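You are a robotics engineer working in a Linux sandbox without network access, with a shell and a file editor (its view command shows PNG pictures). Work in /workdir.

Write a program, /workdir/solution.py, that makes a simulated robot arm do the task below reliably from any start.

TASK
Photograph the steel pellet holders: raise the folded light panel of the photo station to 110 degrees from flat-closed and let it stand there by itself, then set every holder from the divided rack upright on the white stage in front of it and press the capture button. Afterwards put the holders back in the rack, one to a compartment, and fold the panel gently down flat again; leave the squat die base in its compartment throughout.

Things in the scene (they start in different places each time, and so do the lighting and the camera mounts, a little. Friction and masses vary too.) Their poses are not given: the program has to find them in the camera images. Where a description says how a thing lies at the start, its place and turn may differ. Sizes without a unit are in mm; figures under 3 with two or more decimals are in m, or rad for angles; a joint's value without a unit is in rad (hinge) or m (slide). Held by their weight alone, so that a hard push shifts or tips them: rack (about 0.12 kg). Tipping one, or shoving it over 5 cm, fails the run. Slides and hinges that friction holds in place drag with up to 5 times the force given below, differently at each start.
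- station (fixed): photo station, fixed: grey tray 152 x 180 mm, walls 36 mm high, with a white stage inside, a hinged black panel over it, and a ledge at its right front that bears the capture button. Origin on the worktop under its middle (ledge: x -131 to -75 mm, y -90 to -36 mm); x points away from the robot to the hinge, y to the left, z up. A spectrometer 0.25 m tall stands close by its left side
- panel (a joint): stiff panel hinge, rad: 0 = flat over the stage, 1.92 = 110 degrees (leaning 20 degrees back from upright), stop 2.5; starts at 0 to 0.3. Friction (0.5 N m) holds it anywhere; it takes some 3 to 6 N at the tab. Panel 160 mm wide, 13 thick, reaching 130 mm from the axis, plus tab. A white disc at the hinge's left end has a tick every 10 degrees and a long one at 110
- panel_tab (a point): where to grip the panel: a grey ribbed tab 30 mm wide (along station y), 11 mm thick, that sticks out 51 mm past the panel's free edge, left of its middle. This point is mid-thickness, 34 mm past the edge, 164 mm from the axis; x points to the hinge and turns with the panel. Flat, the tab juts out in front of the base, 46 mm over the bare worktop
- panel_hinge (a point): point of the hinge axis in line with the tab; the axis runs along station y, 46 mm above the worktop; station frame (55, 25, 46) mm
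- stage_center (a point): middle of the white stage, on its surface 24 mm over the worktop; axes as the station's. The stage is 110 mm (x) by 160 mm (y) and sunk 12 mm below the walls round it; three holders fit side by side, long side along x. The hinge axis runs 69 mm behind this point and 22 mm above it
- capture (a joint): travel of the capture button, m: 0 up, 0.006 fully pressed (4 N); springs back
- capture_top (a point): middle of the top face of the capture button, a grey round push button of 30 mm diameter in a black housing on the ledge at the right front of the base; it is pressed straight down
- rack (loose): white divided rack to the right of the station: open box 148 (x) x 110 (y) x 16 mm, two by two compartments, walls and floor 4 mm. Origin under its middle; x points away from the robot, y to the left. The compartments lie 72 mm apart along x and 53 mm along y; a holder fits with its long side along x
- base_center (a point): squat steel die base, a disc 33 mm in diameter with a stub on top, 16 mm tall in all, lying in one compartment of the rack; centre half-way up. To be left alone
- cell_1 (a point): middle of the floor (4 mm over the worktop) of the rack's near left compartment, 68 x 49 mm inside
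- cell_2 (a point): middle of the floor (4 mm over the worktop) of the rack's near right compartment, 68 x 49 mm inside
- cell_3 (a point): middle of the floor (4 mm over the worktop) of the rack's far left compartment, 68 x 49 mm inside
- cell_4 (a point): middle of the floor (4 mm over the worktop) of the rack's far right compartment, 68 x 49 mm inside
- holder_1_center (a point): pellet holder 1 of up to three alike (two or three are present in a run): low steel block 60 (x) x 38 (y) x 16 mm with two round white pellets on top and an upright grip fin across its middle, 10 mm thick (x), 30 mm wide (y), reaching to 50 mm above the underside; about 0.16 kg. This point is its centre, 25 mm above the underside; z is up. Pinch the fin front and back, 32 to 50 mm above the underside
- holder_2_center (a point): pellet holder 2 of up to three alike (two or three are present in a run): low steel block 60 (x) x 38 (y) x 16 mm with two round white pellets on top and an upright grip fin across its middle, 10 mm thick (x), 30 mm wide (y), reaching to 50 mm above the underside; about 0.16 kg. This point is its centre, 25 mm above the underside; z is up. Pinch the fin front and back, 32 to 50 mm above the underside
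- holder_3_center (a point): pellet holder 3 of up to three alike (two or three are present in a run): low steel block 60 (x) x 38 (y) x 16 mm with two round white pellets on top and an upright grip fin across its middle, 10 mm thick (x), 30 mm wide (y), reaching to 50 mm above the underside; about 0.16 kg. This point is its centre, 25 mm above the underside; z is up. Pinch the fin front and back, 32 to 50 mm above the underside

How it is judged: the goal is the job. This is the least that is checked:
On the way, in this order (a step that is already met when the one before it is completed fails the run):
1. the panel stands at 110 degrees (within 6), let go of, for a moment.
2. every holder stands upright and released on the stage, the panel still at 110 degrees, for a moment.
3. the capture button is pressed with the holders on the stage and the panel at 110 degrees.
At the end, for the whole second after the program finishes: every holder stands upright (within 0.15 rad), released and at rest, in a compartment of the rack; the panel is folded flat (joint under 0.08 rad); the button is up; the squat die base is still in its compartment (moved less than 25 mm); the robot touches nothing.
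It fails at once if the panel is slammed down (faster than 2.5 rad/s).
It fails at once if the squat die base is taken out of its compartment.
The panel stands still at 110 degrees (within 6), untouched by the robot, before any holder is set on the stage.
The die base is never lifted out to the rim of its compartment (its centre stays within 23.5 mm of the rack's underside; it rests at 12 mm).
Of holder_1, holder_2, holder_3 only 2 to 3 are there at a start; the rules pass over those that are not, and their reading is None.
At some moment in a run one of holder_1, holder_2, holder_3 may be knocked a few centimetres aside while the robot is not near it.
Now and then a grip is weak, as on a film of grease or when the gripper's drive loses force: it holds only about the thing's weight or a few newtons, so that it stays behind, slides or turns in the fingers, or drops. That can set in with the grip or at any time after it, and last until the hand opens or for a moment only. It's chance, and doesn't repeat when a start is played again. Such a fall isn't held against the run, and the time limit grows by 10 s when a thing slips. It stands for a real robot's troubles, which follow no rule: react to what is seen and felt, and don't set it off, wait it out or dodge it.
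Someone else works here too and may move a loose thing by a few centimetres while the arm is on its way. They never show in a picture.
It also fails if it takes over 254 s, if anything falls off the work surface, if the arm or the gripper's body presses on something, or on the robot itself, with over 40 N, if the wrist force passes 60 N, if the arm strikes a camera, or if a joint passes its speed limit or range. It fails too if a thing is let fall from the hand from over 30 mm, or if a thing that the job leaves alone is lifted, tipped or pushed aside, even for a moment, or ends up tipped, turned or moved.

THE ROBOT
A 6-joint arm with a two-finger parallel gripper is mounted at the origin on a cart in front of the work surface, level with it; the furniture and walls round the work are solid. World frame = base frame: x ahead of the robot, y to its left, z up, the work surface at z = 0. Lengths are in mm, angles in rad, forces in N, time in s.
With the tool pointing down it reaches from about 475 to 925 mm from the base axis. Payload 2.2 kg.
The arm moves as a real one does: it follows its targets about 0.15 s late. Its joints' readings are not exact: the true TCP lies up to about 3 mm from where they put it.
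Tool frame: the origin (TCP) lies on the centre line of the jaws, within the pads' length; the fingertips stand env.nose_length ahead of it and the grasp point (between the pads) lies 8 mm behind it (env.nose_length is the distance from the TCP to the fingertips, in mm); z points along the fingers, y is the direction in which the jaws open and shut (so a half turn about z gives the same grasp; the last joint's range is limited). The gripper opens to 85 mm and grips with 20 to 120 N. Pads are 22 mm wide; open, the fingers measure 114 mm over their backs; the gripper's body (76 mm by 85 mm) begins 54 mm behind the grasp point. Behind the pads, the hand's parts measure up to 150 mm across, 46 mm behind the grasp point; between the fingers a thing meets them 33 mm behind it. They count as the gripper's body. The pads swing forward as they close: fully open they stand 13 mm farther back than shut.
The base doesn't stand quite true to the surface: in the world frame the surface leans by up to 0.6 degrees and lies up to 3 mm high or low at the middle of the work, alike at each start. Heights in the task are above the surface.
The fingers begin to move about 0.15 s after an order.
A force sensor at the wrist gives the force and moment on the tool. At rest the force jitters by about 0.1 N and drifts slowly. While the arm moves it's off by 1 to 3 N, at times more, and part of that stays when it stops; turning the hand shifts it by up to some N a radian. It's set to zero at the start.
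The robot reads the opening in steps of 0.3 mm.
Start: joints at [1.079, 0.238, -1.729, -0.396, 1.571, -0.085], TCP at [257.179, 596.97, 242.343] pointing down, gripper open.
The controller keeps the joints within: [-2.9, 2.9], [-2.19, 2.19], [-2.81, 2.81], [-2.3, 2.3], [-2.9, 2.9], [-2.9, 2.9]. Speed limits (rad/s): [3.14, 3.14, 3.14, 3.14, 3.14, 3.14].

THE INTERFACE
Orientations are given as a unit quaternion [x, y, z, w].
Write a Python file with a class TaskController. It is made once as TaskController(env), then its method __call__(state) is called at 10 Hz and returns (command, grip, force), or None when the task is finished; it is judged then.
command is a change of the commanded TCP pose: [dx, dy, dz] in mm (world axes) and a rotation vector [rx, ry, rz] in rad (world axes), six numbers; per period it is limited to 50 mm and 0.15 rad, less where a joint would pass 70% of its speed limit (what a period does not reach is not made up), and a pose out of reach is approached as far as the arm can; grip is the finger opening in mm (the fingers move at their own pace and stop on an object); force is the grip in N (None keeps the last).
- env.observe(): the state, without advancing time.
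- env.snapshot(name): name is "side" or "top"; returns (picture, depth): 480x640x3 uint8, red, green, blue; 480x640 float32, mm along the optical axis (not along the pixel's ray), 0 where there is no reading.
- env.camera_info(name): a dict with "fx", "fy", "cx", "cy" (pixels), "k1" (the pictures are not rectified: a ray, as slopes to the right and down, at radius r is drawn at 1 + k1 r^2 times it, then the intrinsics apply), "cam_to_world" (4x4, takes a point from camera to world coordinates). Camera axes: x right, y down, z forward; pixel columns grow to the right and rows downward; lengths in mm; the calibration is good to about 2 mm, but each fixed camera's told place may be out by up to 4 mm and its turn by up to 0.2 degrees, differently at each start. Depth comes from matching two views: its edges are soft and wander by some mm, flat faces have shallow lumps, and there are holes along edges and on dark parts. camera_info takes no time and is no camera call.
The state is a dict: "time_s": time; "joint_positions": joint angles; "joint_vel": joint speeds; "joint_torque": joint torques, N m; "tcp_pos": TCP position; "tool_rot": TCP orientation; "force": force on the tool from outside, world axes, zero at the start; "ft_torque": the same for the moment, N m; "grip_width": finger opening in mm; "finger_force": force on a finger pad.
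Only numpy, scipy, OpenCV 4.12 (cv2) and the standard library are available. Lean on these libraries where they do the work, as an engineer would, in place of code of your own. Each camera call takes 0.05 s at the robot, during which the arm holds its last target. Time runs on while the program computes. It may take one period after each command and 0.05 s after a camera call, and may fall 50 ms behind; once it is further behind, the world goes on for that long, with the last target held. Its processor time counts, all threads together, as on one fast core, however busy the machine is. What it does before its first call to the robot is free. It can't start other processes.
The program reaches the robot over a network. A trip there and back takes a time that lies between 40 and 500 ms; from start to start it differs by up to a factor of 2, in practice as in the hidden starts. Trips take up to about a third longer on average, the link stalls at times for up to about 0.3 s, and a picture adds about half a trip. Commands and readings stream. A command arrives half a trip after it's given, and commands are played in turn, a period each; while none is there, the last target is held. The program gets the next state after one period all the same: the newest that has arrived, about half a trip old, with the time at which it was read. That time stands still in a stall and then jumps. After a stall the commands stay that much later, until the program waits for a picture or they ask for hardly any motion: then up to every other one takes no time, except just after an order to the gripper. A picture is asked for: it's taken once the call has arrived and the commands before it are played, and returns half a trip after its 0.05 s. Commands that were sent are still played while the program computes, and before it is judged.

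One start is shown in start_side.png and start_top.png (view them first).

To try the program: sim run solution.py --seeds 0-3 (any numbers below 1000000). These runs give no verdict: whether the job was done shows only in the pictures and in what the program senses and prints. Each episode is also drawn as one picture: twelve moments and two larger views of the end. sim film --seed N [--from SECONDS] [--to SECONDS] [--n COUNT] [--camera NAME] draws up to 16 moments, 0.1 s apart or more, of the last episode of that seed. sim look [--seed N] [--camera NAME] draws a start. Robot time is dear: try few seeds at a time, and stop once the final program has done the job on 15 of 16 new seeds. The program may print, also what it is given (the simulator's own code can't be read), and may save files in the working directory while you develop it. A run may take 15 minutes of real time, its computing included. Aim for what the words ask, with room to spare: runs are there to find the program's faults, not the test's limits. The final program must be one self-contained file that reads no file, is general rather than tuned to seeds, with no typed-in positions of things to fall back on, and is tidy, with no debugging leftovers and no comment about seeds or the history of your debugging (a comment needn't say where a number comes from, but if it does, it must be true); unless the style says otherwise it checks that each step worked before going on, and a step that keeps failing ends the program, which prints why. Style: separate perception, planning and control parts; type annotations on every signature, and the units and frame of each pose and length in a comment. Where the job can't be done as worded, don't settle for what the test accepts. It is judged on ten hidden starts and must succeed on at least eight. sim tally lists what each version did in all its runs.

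View /workdir/start_side.png

View /workdir/start_top.png

```bash
cd /workdir; ls -la; sim --help; sim run --help; sim look --help; sim film --help; nproc; python3 -V
```

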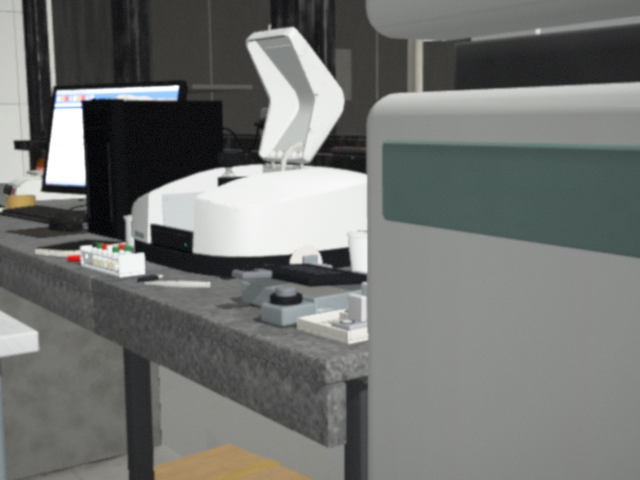

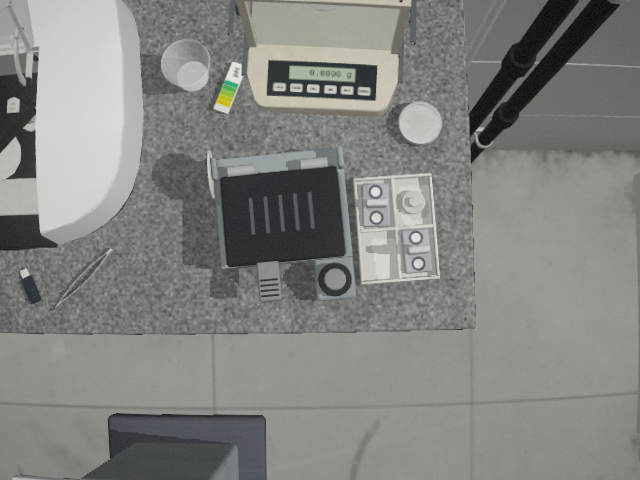

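```text
total 856
drwxr-xr-x  3 agent agent   4096 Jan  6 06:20 .
drwxr-xr-x 23 root  root    4096 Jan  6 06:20 ..
drwxr-xr-x  2 agent agent   4096 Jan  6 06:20 pics
-rw-r--r--  1 agent agent 407582 Jan  1  1970 start_side.png
-rw-r--r--  1 agent agent 453054 Jan  1  1970 start_top.png
usage: sim [-h] {run,look,film,tally} ...

positional arguments:
  {run,look,film,tally}

options:
  -h, --help            show this help message and exit
usage: sim run [-h] [--seeds SEEDS] [--film] program

positional arguments:
  program

options:
  -h, --help     show this help message and exit
  --seeds SEEDS
  --film
usage: sim look [-h] [--seed SEED] [--camera CAMERA]

options:
  -h, --help       show this help message and exit
  --seed SEED
  --camera CAMERA
usage: sim film [-h] [--seed SEED] [--from START] [--to STOP] [--n N]
                [--camera CAMERA]

options:
  -h, --help       show this help message and exit
  --seed SEED
  --from START
  --to STOP
  --n N
  --camera CAMERA
4
Python 3.13.15
```

```bash
cd /workdir; mkdir -p data; cat > grab.py <<'E'
import numpy as np, pickle, time, os
class TaskController:
    def __init__(s, env): s.env=env
    def __call__(s, st):
        e=s.env; d={'st':st,'nose':e.nose_length}
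        for c in ('top','side'):
            d[c]=[e.snapshot(c) for _ in range(3 if c=='top' else 1)]; d[c+'_i']=e.camera_info(c)
        print(st, e.nose_length, d['top_i'], d['side_i'], [a for a in dir(e) if a[0]!='_'], e.observe()['time_s'])
        n=len(os.listdir('/workdir/data'))
        pickle.dump(d,open(f'/workdir/data/g{time.time_ns()}.pkl','wb'))
        return None
E
sim run grab.py --seeds 0-5; ls data pics; python3 -c "import matplotlib; print('mpl')"
```

```text
seed 0: ran (1.94 s)
  peaks (forces smoothed over 0.04 s; joint_speed as a share of its limit): {'wrist_N': 0.01, 'joint_speed': 0.0}
  printed:
    {'time_s': 0.0, 'joint_positions': array([ 1.0791496 ,  0.23773964, -1.72887096, -0.39071974,  1.57075069,
           -0.08493465]), 'joint_vel': array([ 0.0011858 , -0.00090484, -0.00169045, -0.00023468, -0.00168842,
           -0.00022363]), 'joint_torque': array([-1.71236715e-03, -2.95135796e+01,  2.07834688e+01, -3.81401525e+00,
            2.11459575e-05,  2.31521604e-03]), 'tcp_pos': array([256.62168027, 595.97451457, 241.30330047]), 'tool_rot': array([ 0.83533903,  0.54972922, -0.00222808,  0.00123481]), 'force': array([0., 0., 0.]), 'ft_torque': array([-4.79077816e-05, -6.74077792e-04,  4.07756667e-04]), 'finger_force': 0.0, 'grip_width': 85.53999999999999} 11.0 {'fx': 997.8573241065684, 'fy': 997.8573241065684, 'cx': 326.29720818460163, 'cy': 238.73167631857848, 'k1': -0.49060461013373313, 'cam_to_world': array([[ 4.11324269e-03, -9.96115560e-01,  8.79594936e-02,
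             4.04745825e+02],
           [-9.99938099e-01, -5.00644741e-03, -9.93652944e-03,
            -2.95469526e+02],
           [ 1.03382962e-02, -8.79131774e-02, -9.96074492e-01,
             1.39077226e+03],
           [ 0.00000000e+00,  0.00000000e+00,  0.00000000e+00,
             1.00000000e+00]])} {'fx': 918.3918647444302, 'fy': 918.3918647444302, 'cx': 315.5998366139028, 'cy': 245.76847834614097, 'k1': 0.029963944757936362, 'cam_to_world': array([[ 8.06719963e-01, -1.13418451e-01,  5.79947546e-01,
            -2.56679538e+02],
           [-5.90629720e-01, -1.23268473e-01,  7.97471891e-01,
            -1.38594044e+03],
           [-1.89587776e-02, -9.85870751e-01, -1.66431446e-01,
             3.03595117e+02],
           [ 0.00000000e+00,  0.00000000e+00,  0.00000000e+00,
             1.00000000e+00]])} ['Unreachable', 'camera_info', 'nose_length', 'observe', 'snapshot'] 0.6083
seed 1: ran (1.87 s)
  peaks (forces smoothed over 0.04 s; joint_speed as a share of its limit): {'wrist_N': 0.01, 'joint_speed': 0.0}
  printed:
    {'time_s': 0.0, 'joint_positions': array([ 1.07916568,  0.23775438, -1.72889339, -0.39073575,  1.57075523,
           -0.08489212]), 'joint_vel': array([-0.00031359,  0.00015212, -0.00137065,  0.00057748,  0.0024839 ,
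            0.00166825]), 'joint_torque': array([-4.60985562e-04, -2.95211467e+01,  2.07863249e+01, -3.81315827e+00,
            6.39790803e-03,  5.38075869e-03]), 'tcp_pos': array([256.60903827, 595.97503223, 241.28441837]), 'tool_rot': array([ 0.83534628,  0.54971815, -0.00223842,  0.00123792]), 'force': array([0., 0., 0.]), 'ft_torque': array([0.00781295, 0.00520833, 0.002944  ]), 'finger_force': 0.0, 'grip_width': 85.53999999999999} 11.0 {'fx': 997.8573241065684, 'fy': 997.8573241065684, 'cx': 326.29720818460163, 'cy': 238.73167631857848, 'k1': -0.49060461013373313, 'cam_to_world': array([[-1.93197401e-02, -9.97812071e-01,  6.32283115e-02,
             4.06986673e+02],
           [-9.99698775e-01,  1.83214609e-02, -1.63304333e-02,
            -3.06939265e+02],
           [ 1.51362684e-02, -6.35247653e-02, -9.97865471e-01,
             1.38796662e+03],
           [ 0.00000000e+00,  0.00000000e+00,  0.00000000e+00,
             1.00000000e+00]])} {'fx': 918.3918647444302, 'fy': 918.3918647444302, 'cx': 315.5998366139028, 'cy': 245.76847834614097, 'k1': 0.029963944757936362, 'cam_to_world': array([[ 8.11457431e-01, -1.21592601e-01,  5.71622320e-01,
            -2.39081211e+02],
           [-5.84365940e-01, -1.56601257e-01,  7.96236456e-01,
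            -1.38054663e+03],
           [-7.29968737e-03, -9.80148604e-01, -1.98129828e-01,
             3.26457361e+02],
           [ 0.00000000e+00,  0.00000000e+00,  0.00000000e+00,
             1.00000000e+00]])} ['Unreachable', 'camera_info', 'nose_length', 'observe', 'snapshot'] 0.55
seed 2: ran (1.8 s)
  peaks (forces smoothed over 0.04 s; joint_speed as a share of its limit): {'wrist_N': 0.01, 'joint_speed': 0.0}
  printed:
    {'time_s': 0.0, 'joint_positions': array([ 1.07918733,  0.23775493, -1.72888305, -0.39072124,  1.57073774,
           -0.08487922]), 'joint_vel': array([-0.00058398, -0.00120161,  0.0018597 ,  0.00145002,  0.00143329,
           -0.00181794]), 'joint_torque': array([-1.69163671e-03, -2.95262334e+01,  2.07832433e+01, -3.81413029e+00,
            5.44763669e-04, -4.14981844e-03]), 'tcp_pos': array([256.59982024, 595.97936214, 241.28701358]), 'tool_rot': array([ 0.83534386,  0.54972182, -0.0022363 ,  0.00124678]), 'force': array([0., 0., 0.]), 'ft_torque': array([-0.00011994,  0.00113505,  0.00085593]), 'finger_force': 0.0, 'grip_width': 85.53999999999999} 11.0 {'fx': 997.8573241065684, 'fy': 997.8573241065684, 'cx': 326.29720818460163, 'cy': 238.73167631857848, 'k1': -0.49060461013373313, 'cam_to_world': array([[-2.90492810e-02, -9.96042953e-01,  8.39915163e-02,
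             3.91588960e+02],
           [-9.99571302e-01,  2.86391912e-02, -6.08350715e-03,
            -3.13281058e+02],
           [ 3.65398532e-03, -8.41322308e-02, -9.96447899e-01,
             1.41470423e+03],
           [ 0.00000000e+00,  0.00000000e+00,  0.00000000e+00,
             1.00000000e+00]])} {'fx': 918.3918647444302, 'fy': 918.3918647444302, 'cx': 315.5998366139028, 'cy': 245.76847834614097, 'k1': 0.029963944757936362, 'cam_to_world': array([[ 8.17047670e-01, -1.10502908e-01,  5.65881800e-01,
            -2.34571888e+02],
           [-5.76302919e-01, -1.26642532e-01,  8.07363992e-01,
            -1.38687587e+03],
           [-1.75513648e-02, -9.85774202e-01, -1.67156134e-01,
             3.21230023e+02],
           [ 0.00000000e+00,  0.00000000e+00,  0.00000000e+00,
             1.00000000e+00]])} ['Unreachable', 'camera_info', 'nose_length', 'observe', 'snapshot'] 0.475
seed 3: ran (1.94 s)
  peaks (forces smoothed over 0.04 s; joint_speed as a share of its limit): {'wrist_N': 0.01, 'joint_speed': 0.0}
  printed:
    {'time_s': 0.0, 'joint_positions': array([ 1.07917173,  0.23775204, -1.72889911, -0.39072307,  1.57077688,
           -0.08490059]), 'joint_vel': array([-0.00094105,  0.00085325,  0.00071817,  0.00188163, -0.00030885,
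           -0.00130876]), 'joint_torque': array([-6.52146041e-03, -2.95347796e+01,  2.07819432e+01, -3.80765621e+00,
            3.26786126e-03, -8.20580525e-04]), 'tcp_pos': array([256.59893564, 595.97446792, 241.28034091]), 'tool_rot': array([ 0.83534229,  0.54972418, -0.00225064,  0.00123224]), 'force': array([0., 0., 0.]), 'ft_torque': array([-0.0061507 ,  0.00096337,  0.00468883]), 'finger_force': 0.0, 'grip_width': 85.53999999999999} 11.0 {'fx': 997.8573241065684, 'fy': 997.8573241065684, 'cx': 326.29720818460163, 'cy': 238.73167631857848, 'k1': -0.49060461013373313, 'cam_to_world': array([[-1.25717056e-02, -9.97399124e-01,  7.09713952e-02,
             4.07057310e+02],
           [-9.99913356e-01,  1.22628733e-02, -4.78555137e-03,
            -3.13871403e+02],
           [ 3.90279152e-03, -7.10254085e-02, -9.97466871e-01,
             1.40999938e+03],
           [ 0.00000000e+00,  0.00000000e+00,  0.00000000e+00,
             1.00000000e+00]])} {'fx': 918.3918647444302, 'fy': 918.3918647444302, 'cx': 315.5998366139028, 'cy': 245.76847834614097, 'k1': 0.029963944757936362, 'cam_to_world': array([[ 8.15069079e-01, -8.16492256e-02,  5.73581556e-01,
            -2.56976818e+02],
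           [-5.78483785e-01, -1.69238123e-01,  7.97944214e-01,
            -1.39025620e+03],
           [ 3.19203387e-02, -9.82187284e-01, -1.85173514e-01,
             3.17675994e+02],
           [ 0.00000000e+00,  0.00000000e+00,  0.00000000e+00,
             1.00000000e+00]])} ['Unreachable', 'camera_info', 'nose_length', 'observe', 'snapshot'] 0.6
seed 4: ran (1.89 s)
  peaks (forces smoothed over 0.04 s; joint_speed as a share of its limit): {'wrist_N': 0.01, 'joint_speed': 0.0}
  printed:
    {'time_s': 0.0, 'joint_positions': array([ 1.07916947,  0.23775506, -1.72888759, -0.39071017,  1.57075859,
           -0.08490169]), 'joint_vel': array([-0.00013542,  0.00028334, -0.00013584, -0.00030012, -0.00088126,
            0.00029214]), 'joint_torque': array([-2.69801324e-03, -2.95307108e+01,  2.07819174e+01, -3.81184188e+00,
           -4.61598154e-03, -3.15085681e-03]), 'tcp_pos': array([256.60450337, 595.97330633, 241.28230018]), 'tool_rot': array([ 0.83534259,  0.54972371, -0.00224821,  0.00124132]), 'force': array([0., 0., 0.]), 'ft_torque': array([ 0.00109109, -0.00204069,  0.00954945]), 'finger_force': 0.0, 'grip_width': 85.53999999999999} 11.0 {'fx': 997.8573241065684, 'fy': 997.8573241065684, 'cx': 326.29720818460163, 'cy': 238.73167631857848, 'k1': -0.49060461013373313, 'cam_to_world': array([[-3.15249330e-02, -9.95447600e-01,  8.99458411e-02,
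             4.08758691e+02],
           [-9.99397705e-01,  3.00877208e-02, -1.72903631e-02,
            -3.08463575e+02],
           [ 1.45053851e-02, -9.04367447e-02, -9.95796560e-01,
             1.38544576e+03],
           [ 0.00000000e+00,  0.00000000e+00,  0.00000000e+00,
             1.00000000e+00]])} {'fx': 918.3918647444302, 'fy': 918.3918647444302, 'cx': 315.5998366139028, 'cy': 245.76847834614097, 'k1': 0.029963944757936362, 'cam_to_world': array([[ 8.05545335e-01, -8.45641253e-02,  5.86468773e-01,
            -2.49970056e+02],
           [-5.92004973e-01, -1.56682243e-01,  7.90557263e-01,
            -1.37858326e+03],
           [ 2.50364590e-02, -9.84022146e-01, -1.76277032e-01,
             3.26981135e+02],
           [ 0.00000000e+00,  0.00000000e+00,  0.00000000e+00,
             1.00000000e+00]])} ['Unreachable', 'camera_info', 'nose_length', 'observe', 'snapshot'] 0.5667
seed 5: ran (1.86 s)
  peaks (forces smoothed over 0.04 s; joint_speed as a share of its limit): {'wrist_N': 0.01, 'joint_speed': 0.0}
  printed:
    {'time_s': 0.0, 'joint_positions': array([ 1.07917294,  0.23773801, -1.72889177, -0.39074759,  1.57076164,
           -0.08492189]), 'joint_vel': array([ 0.00069073,  0.00205821, -0.00057619, -0.00126751,  0.00078774,
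           -0.00025772]), 'joint_torque': array([-2.12721497e-03, -2.95412872e+01,  2.07761374e+01, -3.80918214e+00,
           -6.16478853e-03,  2.69354785e-03]), 'tcp_pos': array([256.60489373, 595.98020181, 241.29816723]), 'tool_rot': array([ 0.83533614,  0.54973364, -0.00222685,  0.00122797]), 'force': array([0., 0., 0.]), 'ft_torque': array([-0.0091903 , -0.00323233, -0.00078406]), 'finger_force': 0.0, 'grip_width': 85.53999999999999} 11.0 {'fx': 997.8573241065684, 'fy': 997.8573241065684, 'cx': 326.29720818460163, 'cy': 238.73167631857848, 'k1': -0.49060461013373313, 'cam_to_world': array([[-1.84665381e-02, -9.95261639e-01,  9.54633775e-02,
             3.82641827e+02],
           [-9.99773892e-01,  1.73743482e-02, -1.22595745e-02,
            -3.07666850e+02],
           [ 1.05428702e-02, -9.56681844e-02, -9.95357447e-01,
             1.41494265e+03],
           [ 0.00000000e+00,  0.00000000e+00,  0.00000000e+00,
             1.00000000e+00]])} {'fx': 918.3918647444302, 'fy': 918.3918647444302, 'cx': 315.5998366139028, 'cy': 245.76847834614097, 'k1': 0.029963944757936362, 'cam_to_world': array([[ 8.27354005e-01, -1.13068551e-01,  5.50182564e-01,
            -2.27072725e+02],
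           [-5.61366839e-01, -1.33708640e-01,  8.16694112e-01,
            -1.39067352e+03],
           [-1.87782578e-02, -9.84549390e-01, -1.74097314e-01,
             3.11275440e+02],
           [ 0.00000000e+00,  0.00000000e+00,  0.00000000e+00,
             1.00000000e+00]])} ['Unreachable', 'camera_info', 'nose_length', 'observe', 'snapshot'] 0.5333
6 run
data:
g1799216456742712135.pkl
g1799216457028263164.pkl
g1799216457284038201.pkl
g1799216457502758268.pkl
g1799216465620444941.pkl
g1799216465958428270.pkl

pics:
Traceback (most recent call last):
  File "<string>", line 1, in <module>
    import matplotlib; print('mpl')
    ^^^^^^^^^^^^^^^^^
ModuleNotFoundError: No module named 'matplotlib'
```

```bash
cd /workdir; cat > viz.py <<'E'
import numpy as np, cv2, pickle, glob
def cloud(depth, I):
    K=np.array([[I['fx'],0,I['cx']],[0,I['fy'],I['cy']],[0,0,1]])
    u,v=np.meshgrid(np.arange(640.),np.arange(480.))
    xd=(u-I['cx'])/I['fx']; yd=(v-I['cy'])/I['fy']; x,y=xd.copy(),yd.copy()
    for _ in range(30):
        f=1+I['k1']*(x*x+y*y); x=xd/f; y=yd/f
    P=np.stack([x*depth,y*depth,depth],-1); T=I['cam_to_world']
    return P@T[:3,:3].T+T[:3,3]
if __name__=='__main__':
  rows=[]
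  for f in sorted(glob.glob('data/g*.pkl')):
    d=pickle.load(open(f,'rb')); im,dp=d['top'][0]; P=cloud(dp,d['top_i'])
    z=P[...,2]; c=cv2.applyColorMap(np.clip((z+10)/80*255,0,255).astype(np.uint8),cv2.COLORMAP_TURBO); c[dp==0]=0
    rows.append(np.hstack([cv2.resize(a[100:360,160:500],None,fx=2.5,fy=2.5,interpolation=cv2.INTER_CUBIC) for a in (im[...,::-1],c)]))
    print(P[230,285],P[230,400],P[320,400])
  cv2.imwrite('pics/a.png',np.vstack(rows[:3]));cv2.imwrite('pics/b.png',np.vstack(rows[3:6]))
E
python3 viz.py
```

View /workdir/pics/a.png

View /workdir/pics/b.png

```text
[ 534.34165046 -253.13567757   53.72424235] [ 539.25475672 -411.87848537   11.71998425] [ 413.95813643 -412.75664694    1.72864243]
[ 505.2073406  -273.30401036   40.96571607] [ 505.09641417 -432.83222065    2.67892023] [ 3.79339472e+02 -4.30357310e+02  3.25880947e-01]
[ 515.04486769 -264.70709857   68.011861  ] [ 516.50741479 -423.5410597    25.68089181] [ 390.7707592  -422.70773728   11.94055997]
[ 518.96261785 -265.71819175   64.09768287] [ 519.44660675 -426.72188934    9.59338568] [ 391.90339511 -423.51271734   -2.63892258]
[ 542.69935339 -276.51784348   51.52430753] [ 5.43015908e+02 -4.36070304e+02  4.07547105e-01] [ 417.07769925 -431.1314055     5.57766733]
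[ 527.25110144 -267.70452752   43.93879805] [ 527.01337829 -429.05480703   19.73212657] [ 400.49624451 -428.82324678  -11.74582393]
```

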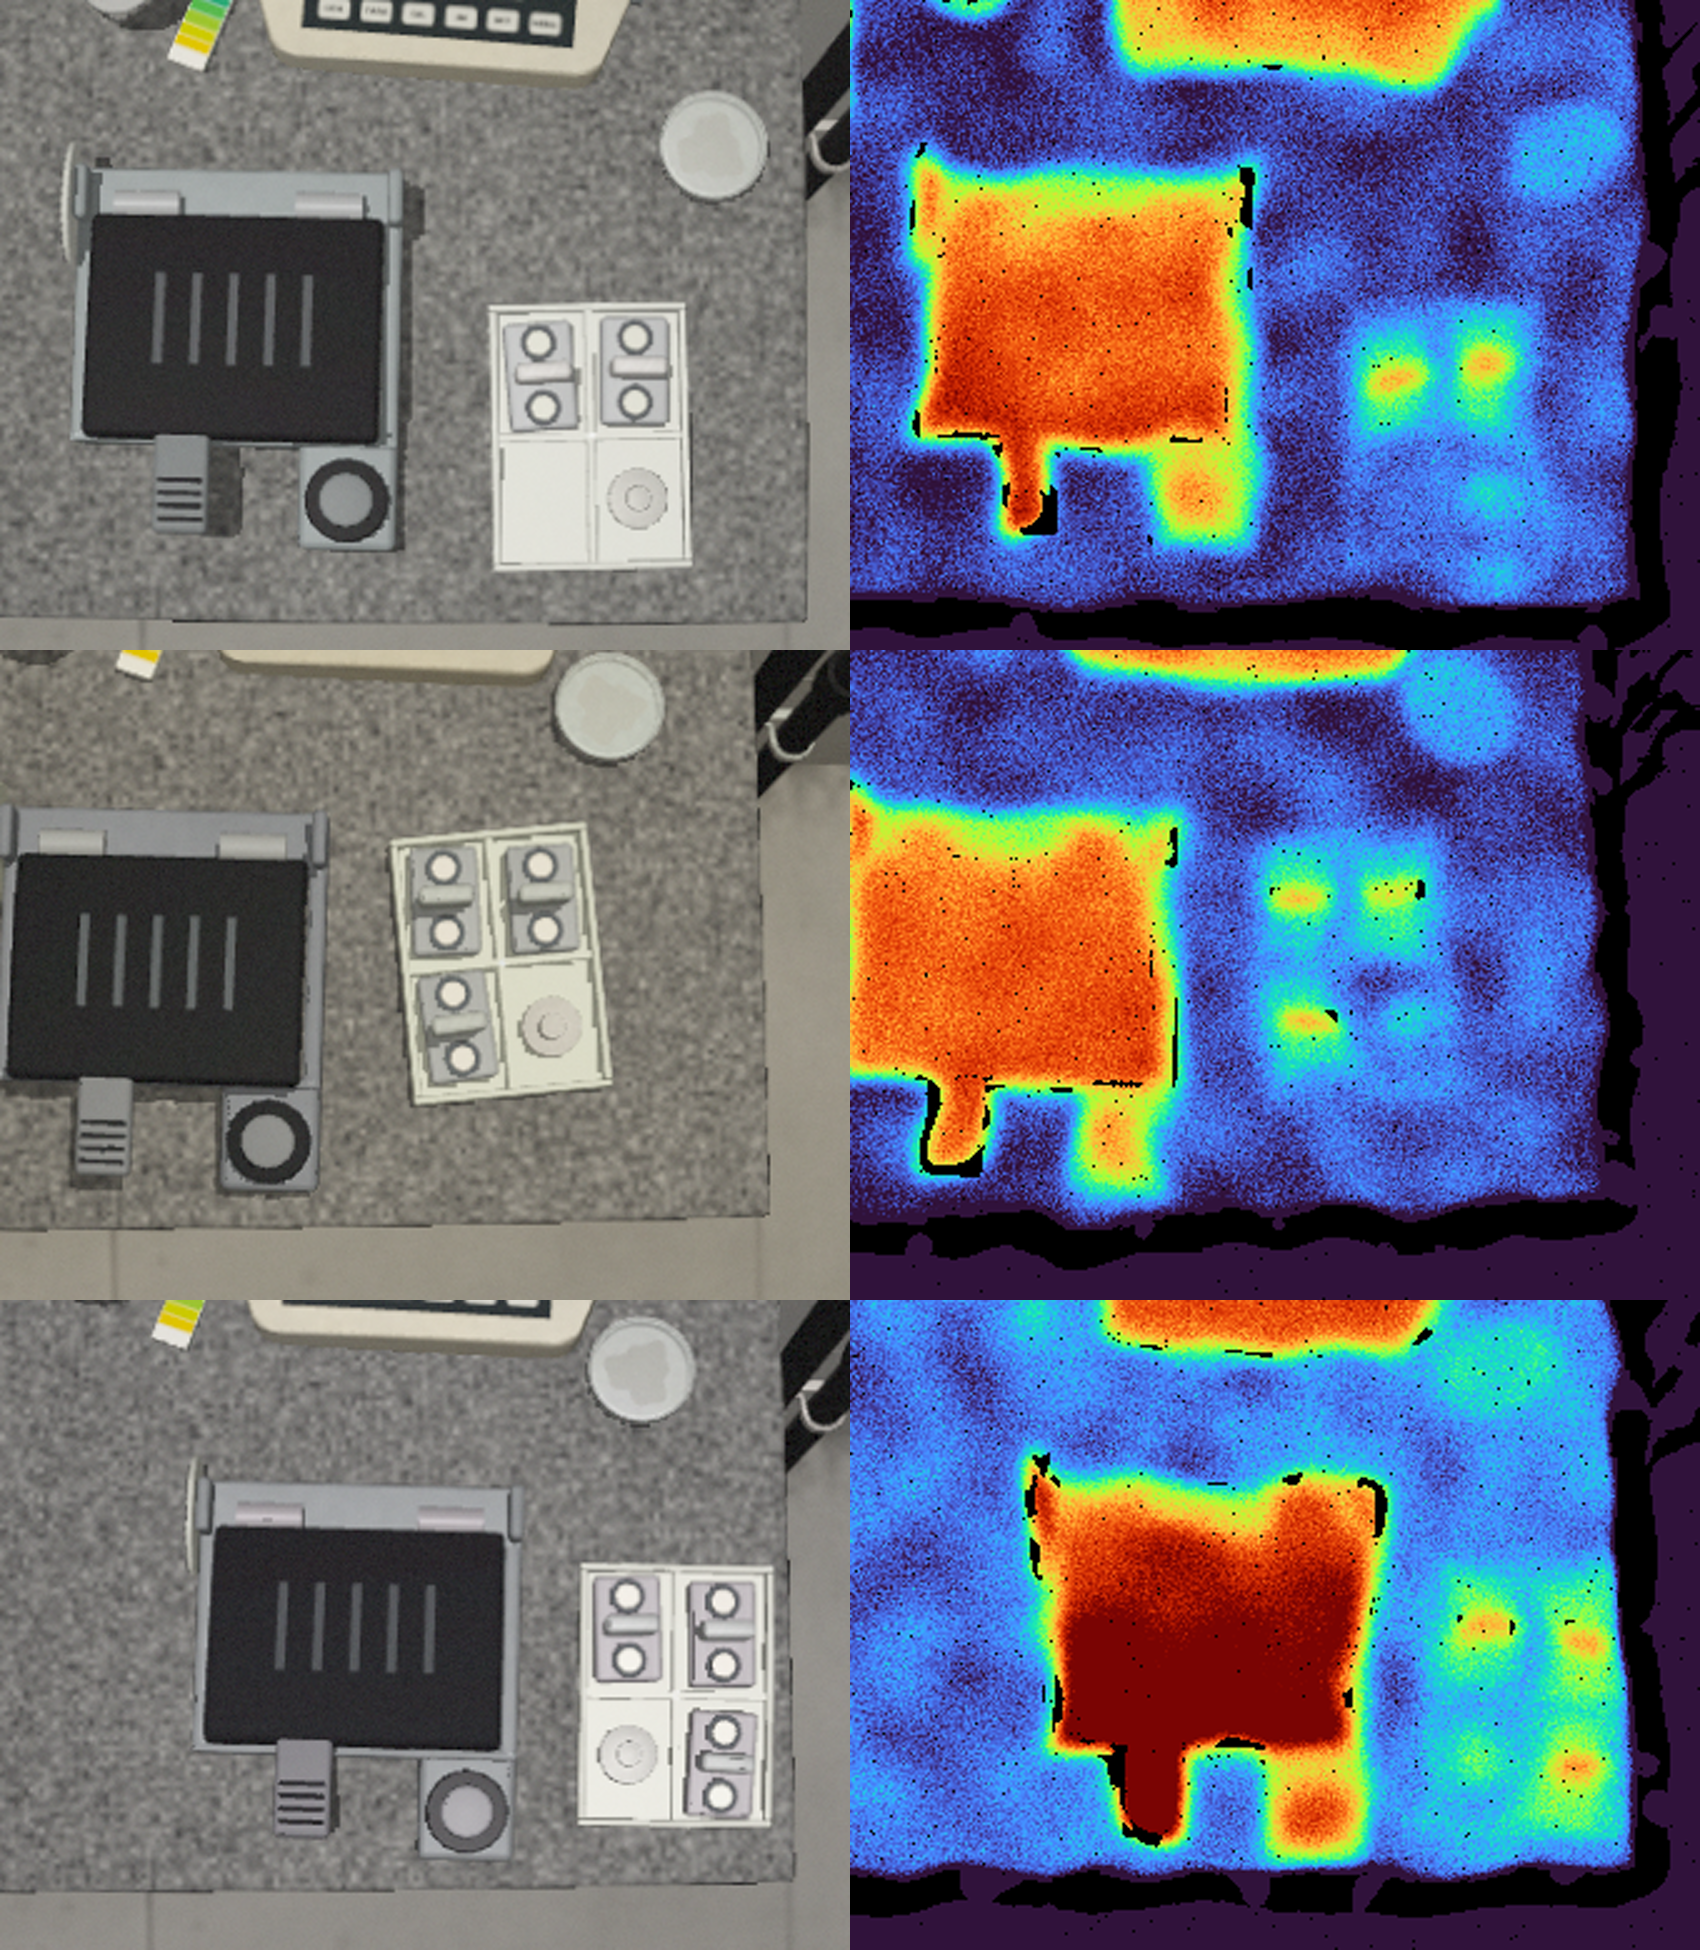

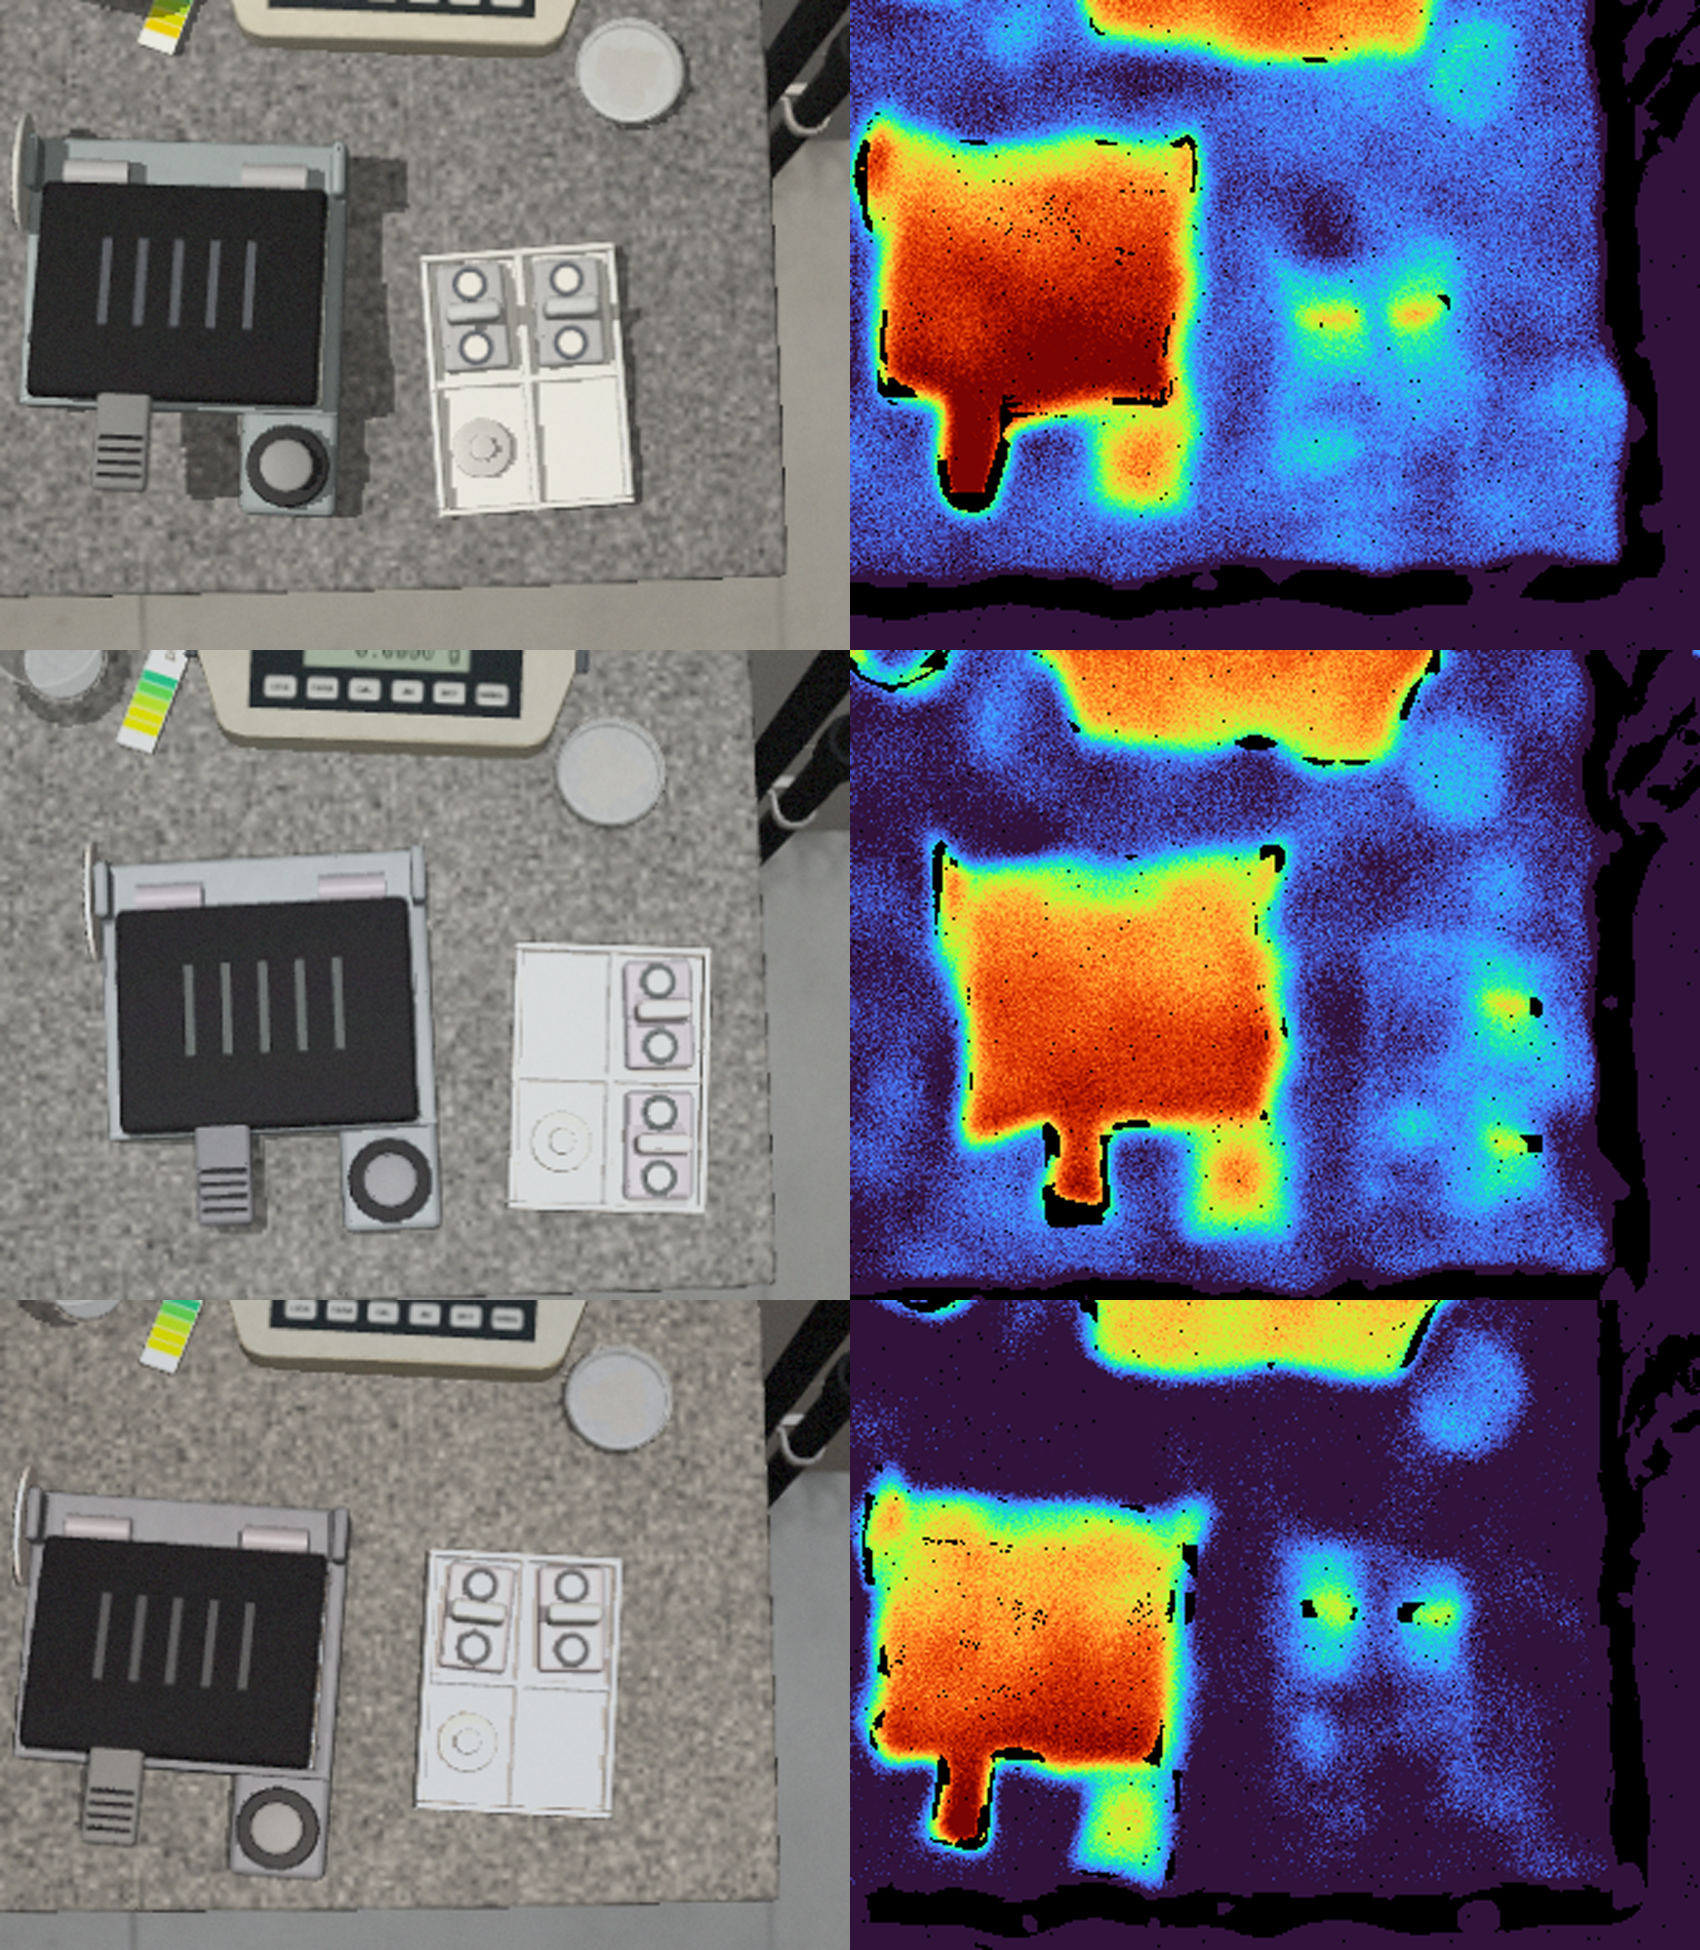

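```bash
cd /workdir; cat > map.py <<'E'
from viz import *
out=[]
fs=sorted(glob.glob('data/g*.pkl'))
for f in fs[:2]:
    d=pickle.load(open(f,'rb'))
    H=np.full((600,350),-999.)
    for c in('top','side'):
        im,dp=d[c][0]; P=cloud(dp,d[c+'_i'])[dp>0]
        r=((1300-P[:,0])/4).astype(int); k=((1200-P[:,1])/4).astype(int)
        ok=(r>=0)&(r<350)&(k>=0)&(k<600); np.maximum.at(H,(k[ok],r[ok]),P[ok,2])
    H=cv2.dilate(H.T.astype(np.float32),np.ones((2,2))); c=cv2.applyColorMap(np.clip((H+50)/650*255,0,255).astype(np.uint8),cv2.COLORMAP_TURBO); c[H<-100]=0
    c=cv2.resize(c,None,fx=2,fy=2,interpolation=0)
    for x in range(0,1300,200): cv2.line(c,(0,(1300-x)//2),(1200,(1300-x)//2),(90,90,90)); cv2.putText(c,str(x),(0,(1300-x)//2),0,.5,(255,255,255))
    for y in range(-1000,1200,200): cv2.line(c,((1200-y)//2,0),((1200-y)//2,700),(90,90,90)); cv2.putText(c,str(y),((1200-y)//2,690),0,.5,(255,255,255))
    for R in (475,650): cv2.circle(c,(600,650),R//2,(255,255,255))
    out.append(c)
cv2.imwrite('pics/a.png',np.vstack(out))
ims=[pickle.load(open(f,'rb'))['side'][0][0][...,::-1] for f in fs]
cv2.imwrite('pics/b.png',np.vstack([np.hstack(ims[:3]),np.hstack(ims[3:])]))
E
python3 map.py; sim look --seed 0; sim look --seed 0 --camera foo
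```

View /workdir/pics/a.png

View /workdir/pics/b.png

```text
picture: /workdir/pics/look_1.png
refused: cameras: side, top
```

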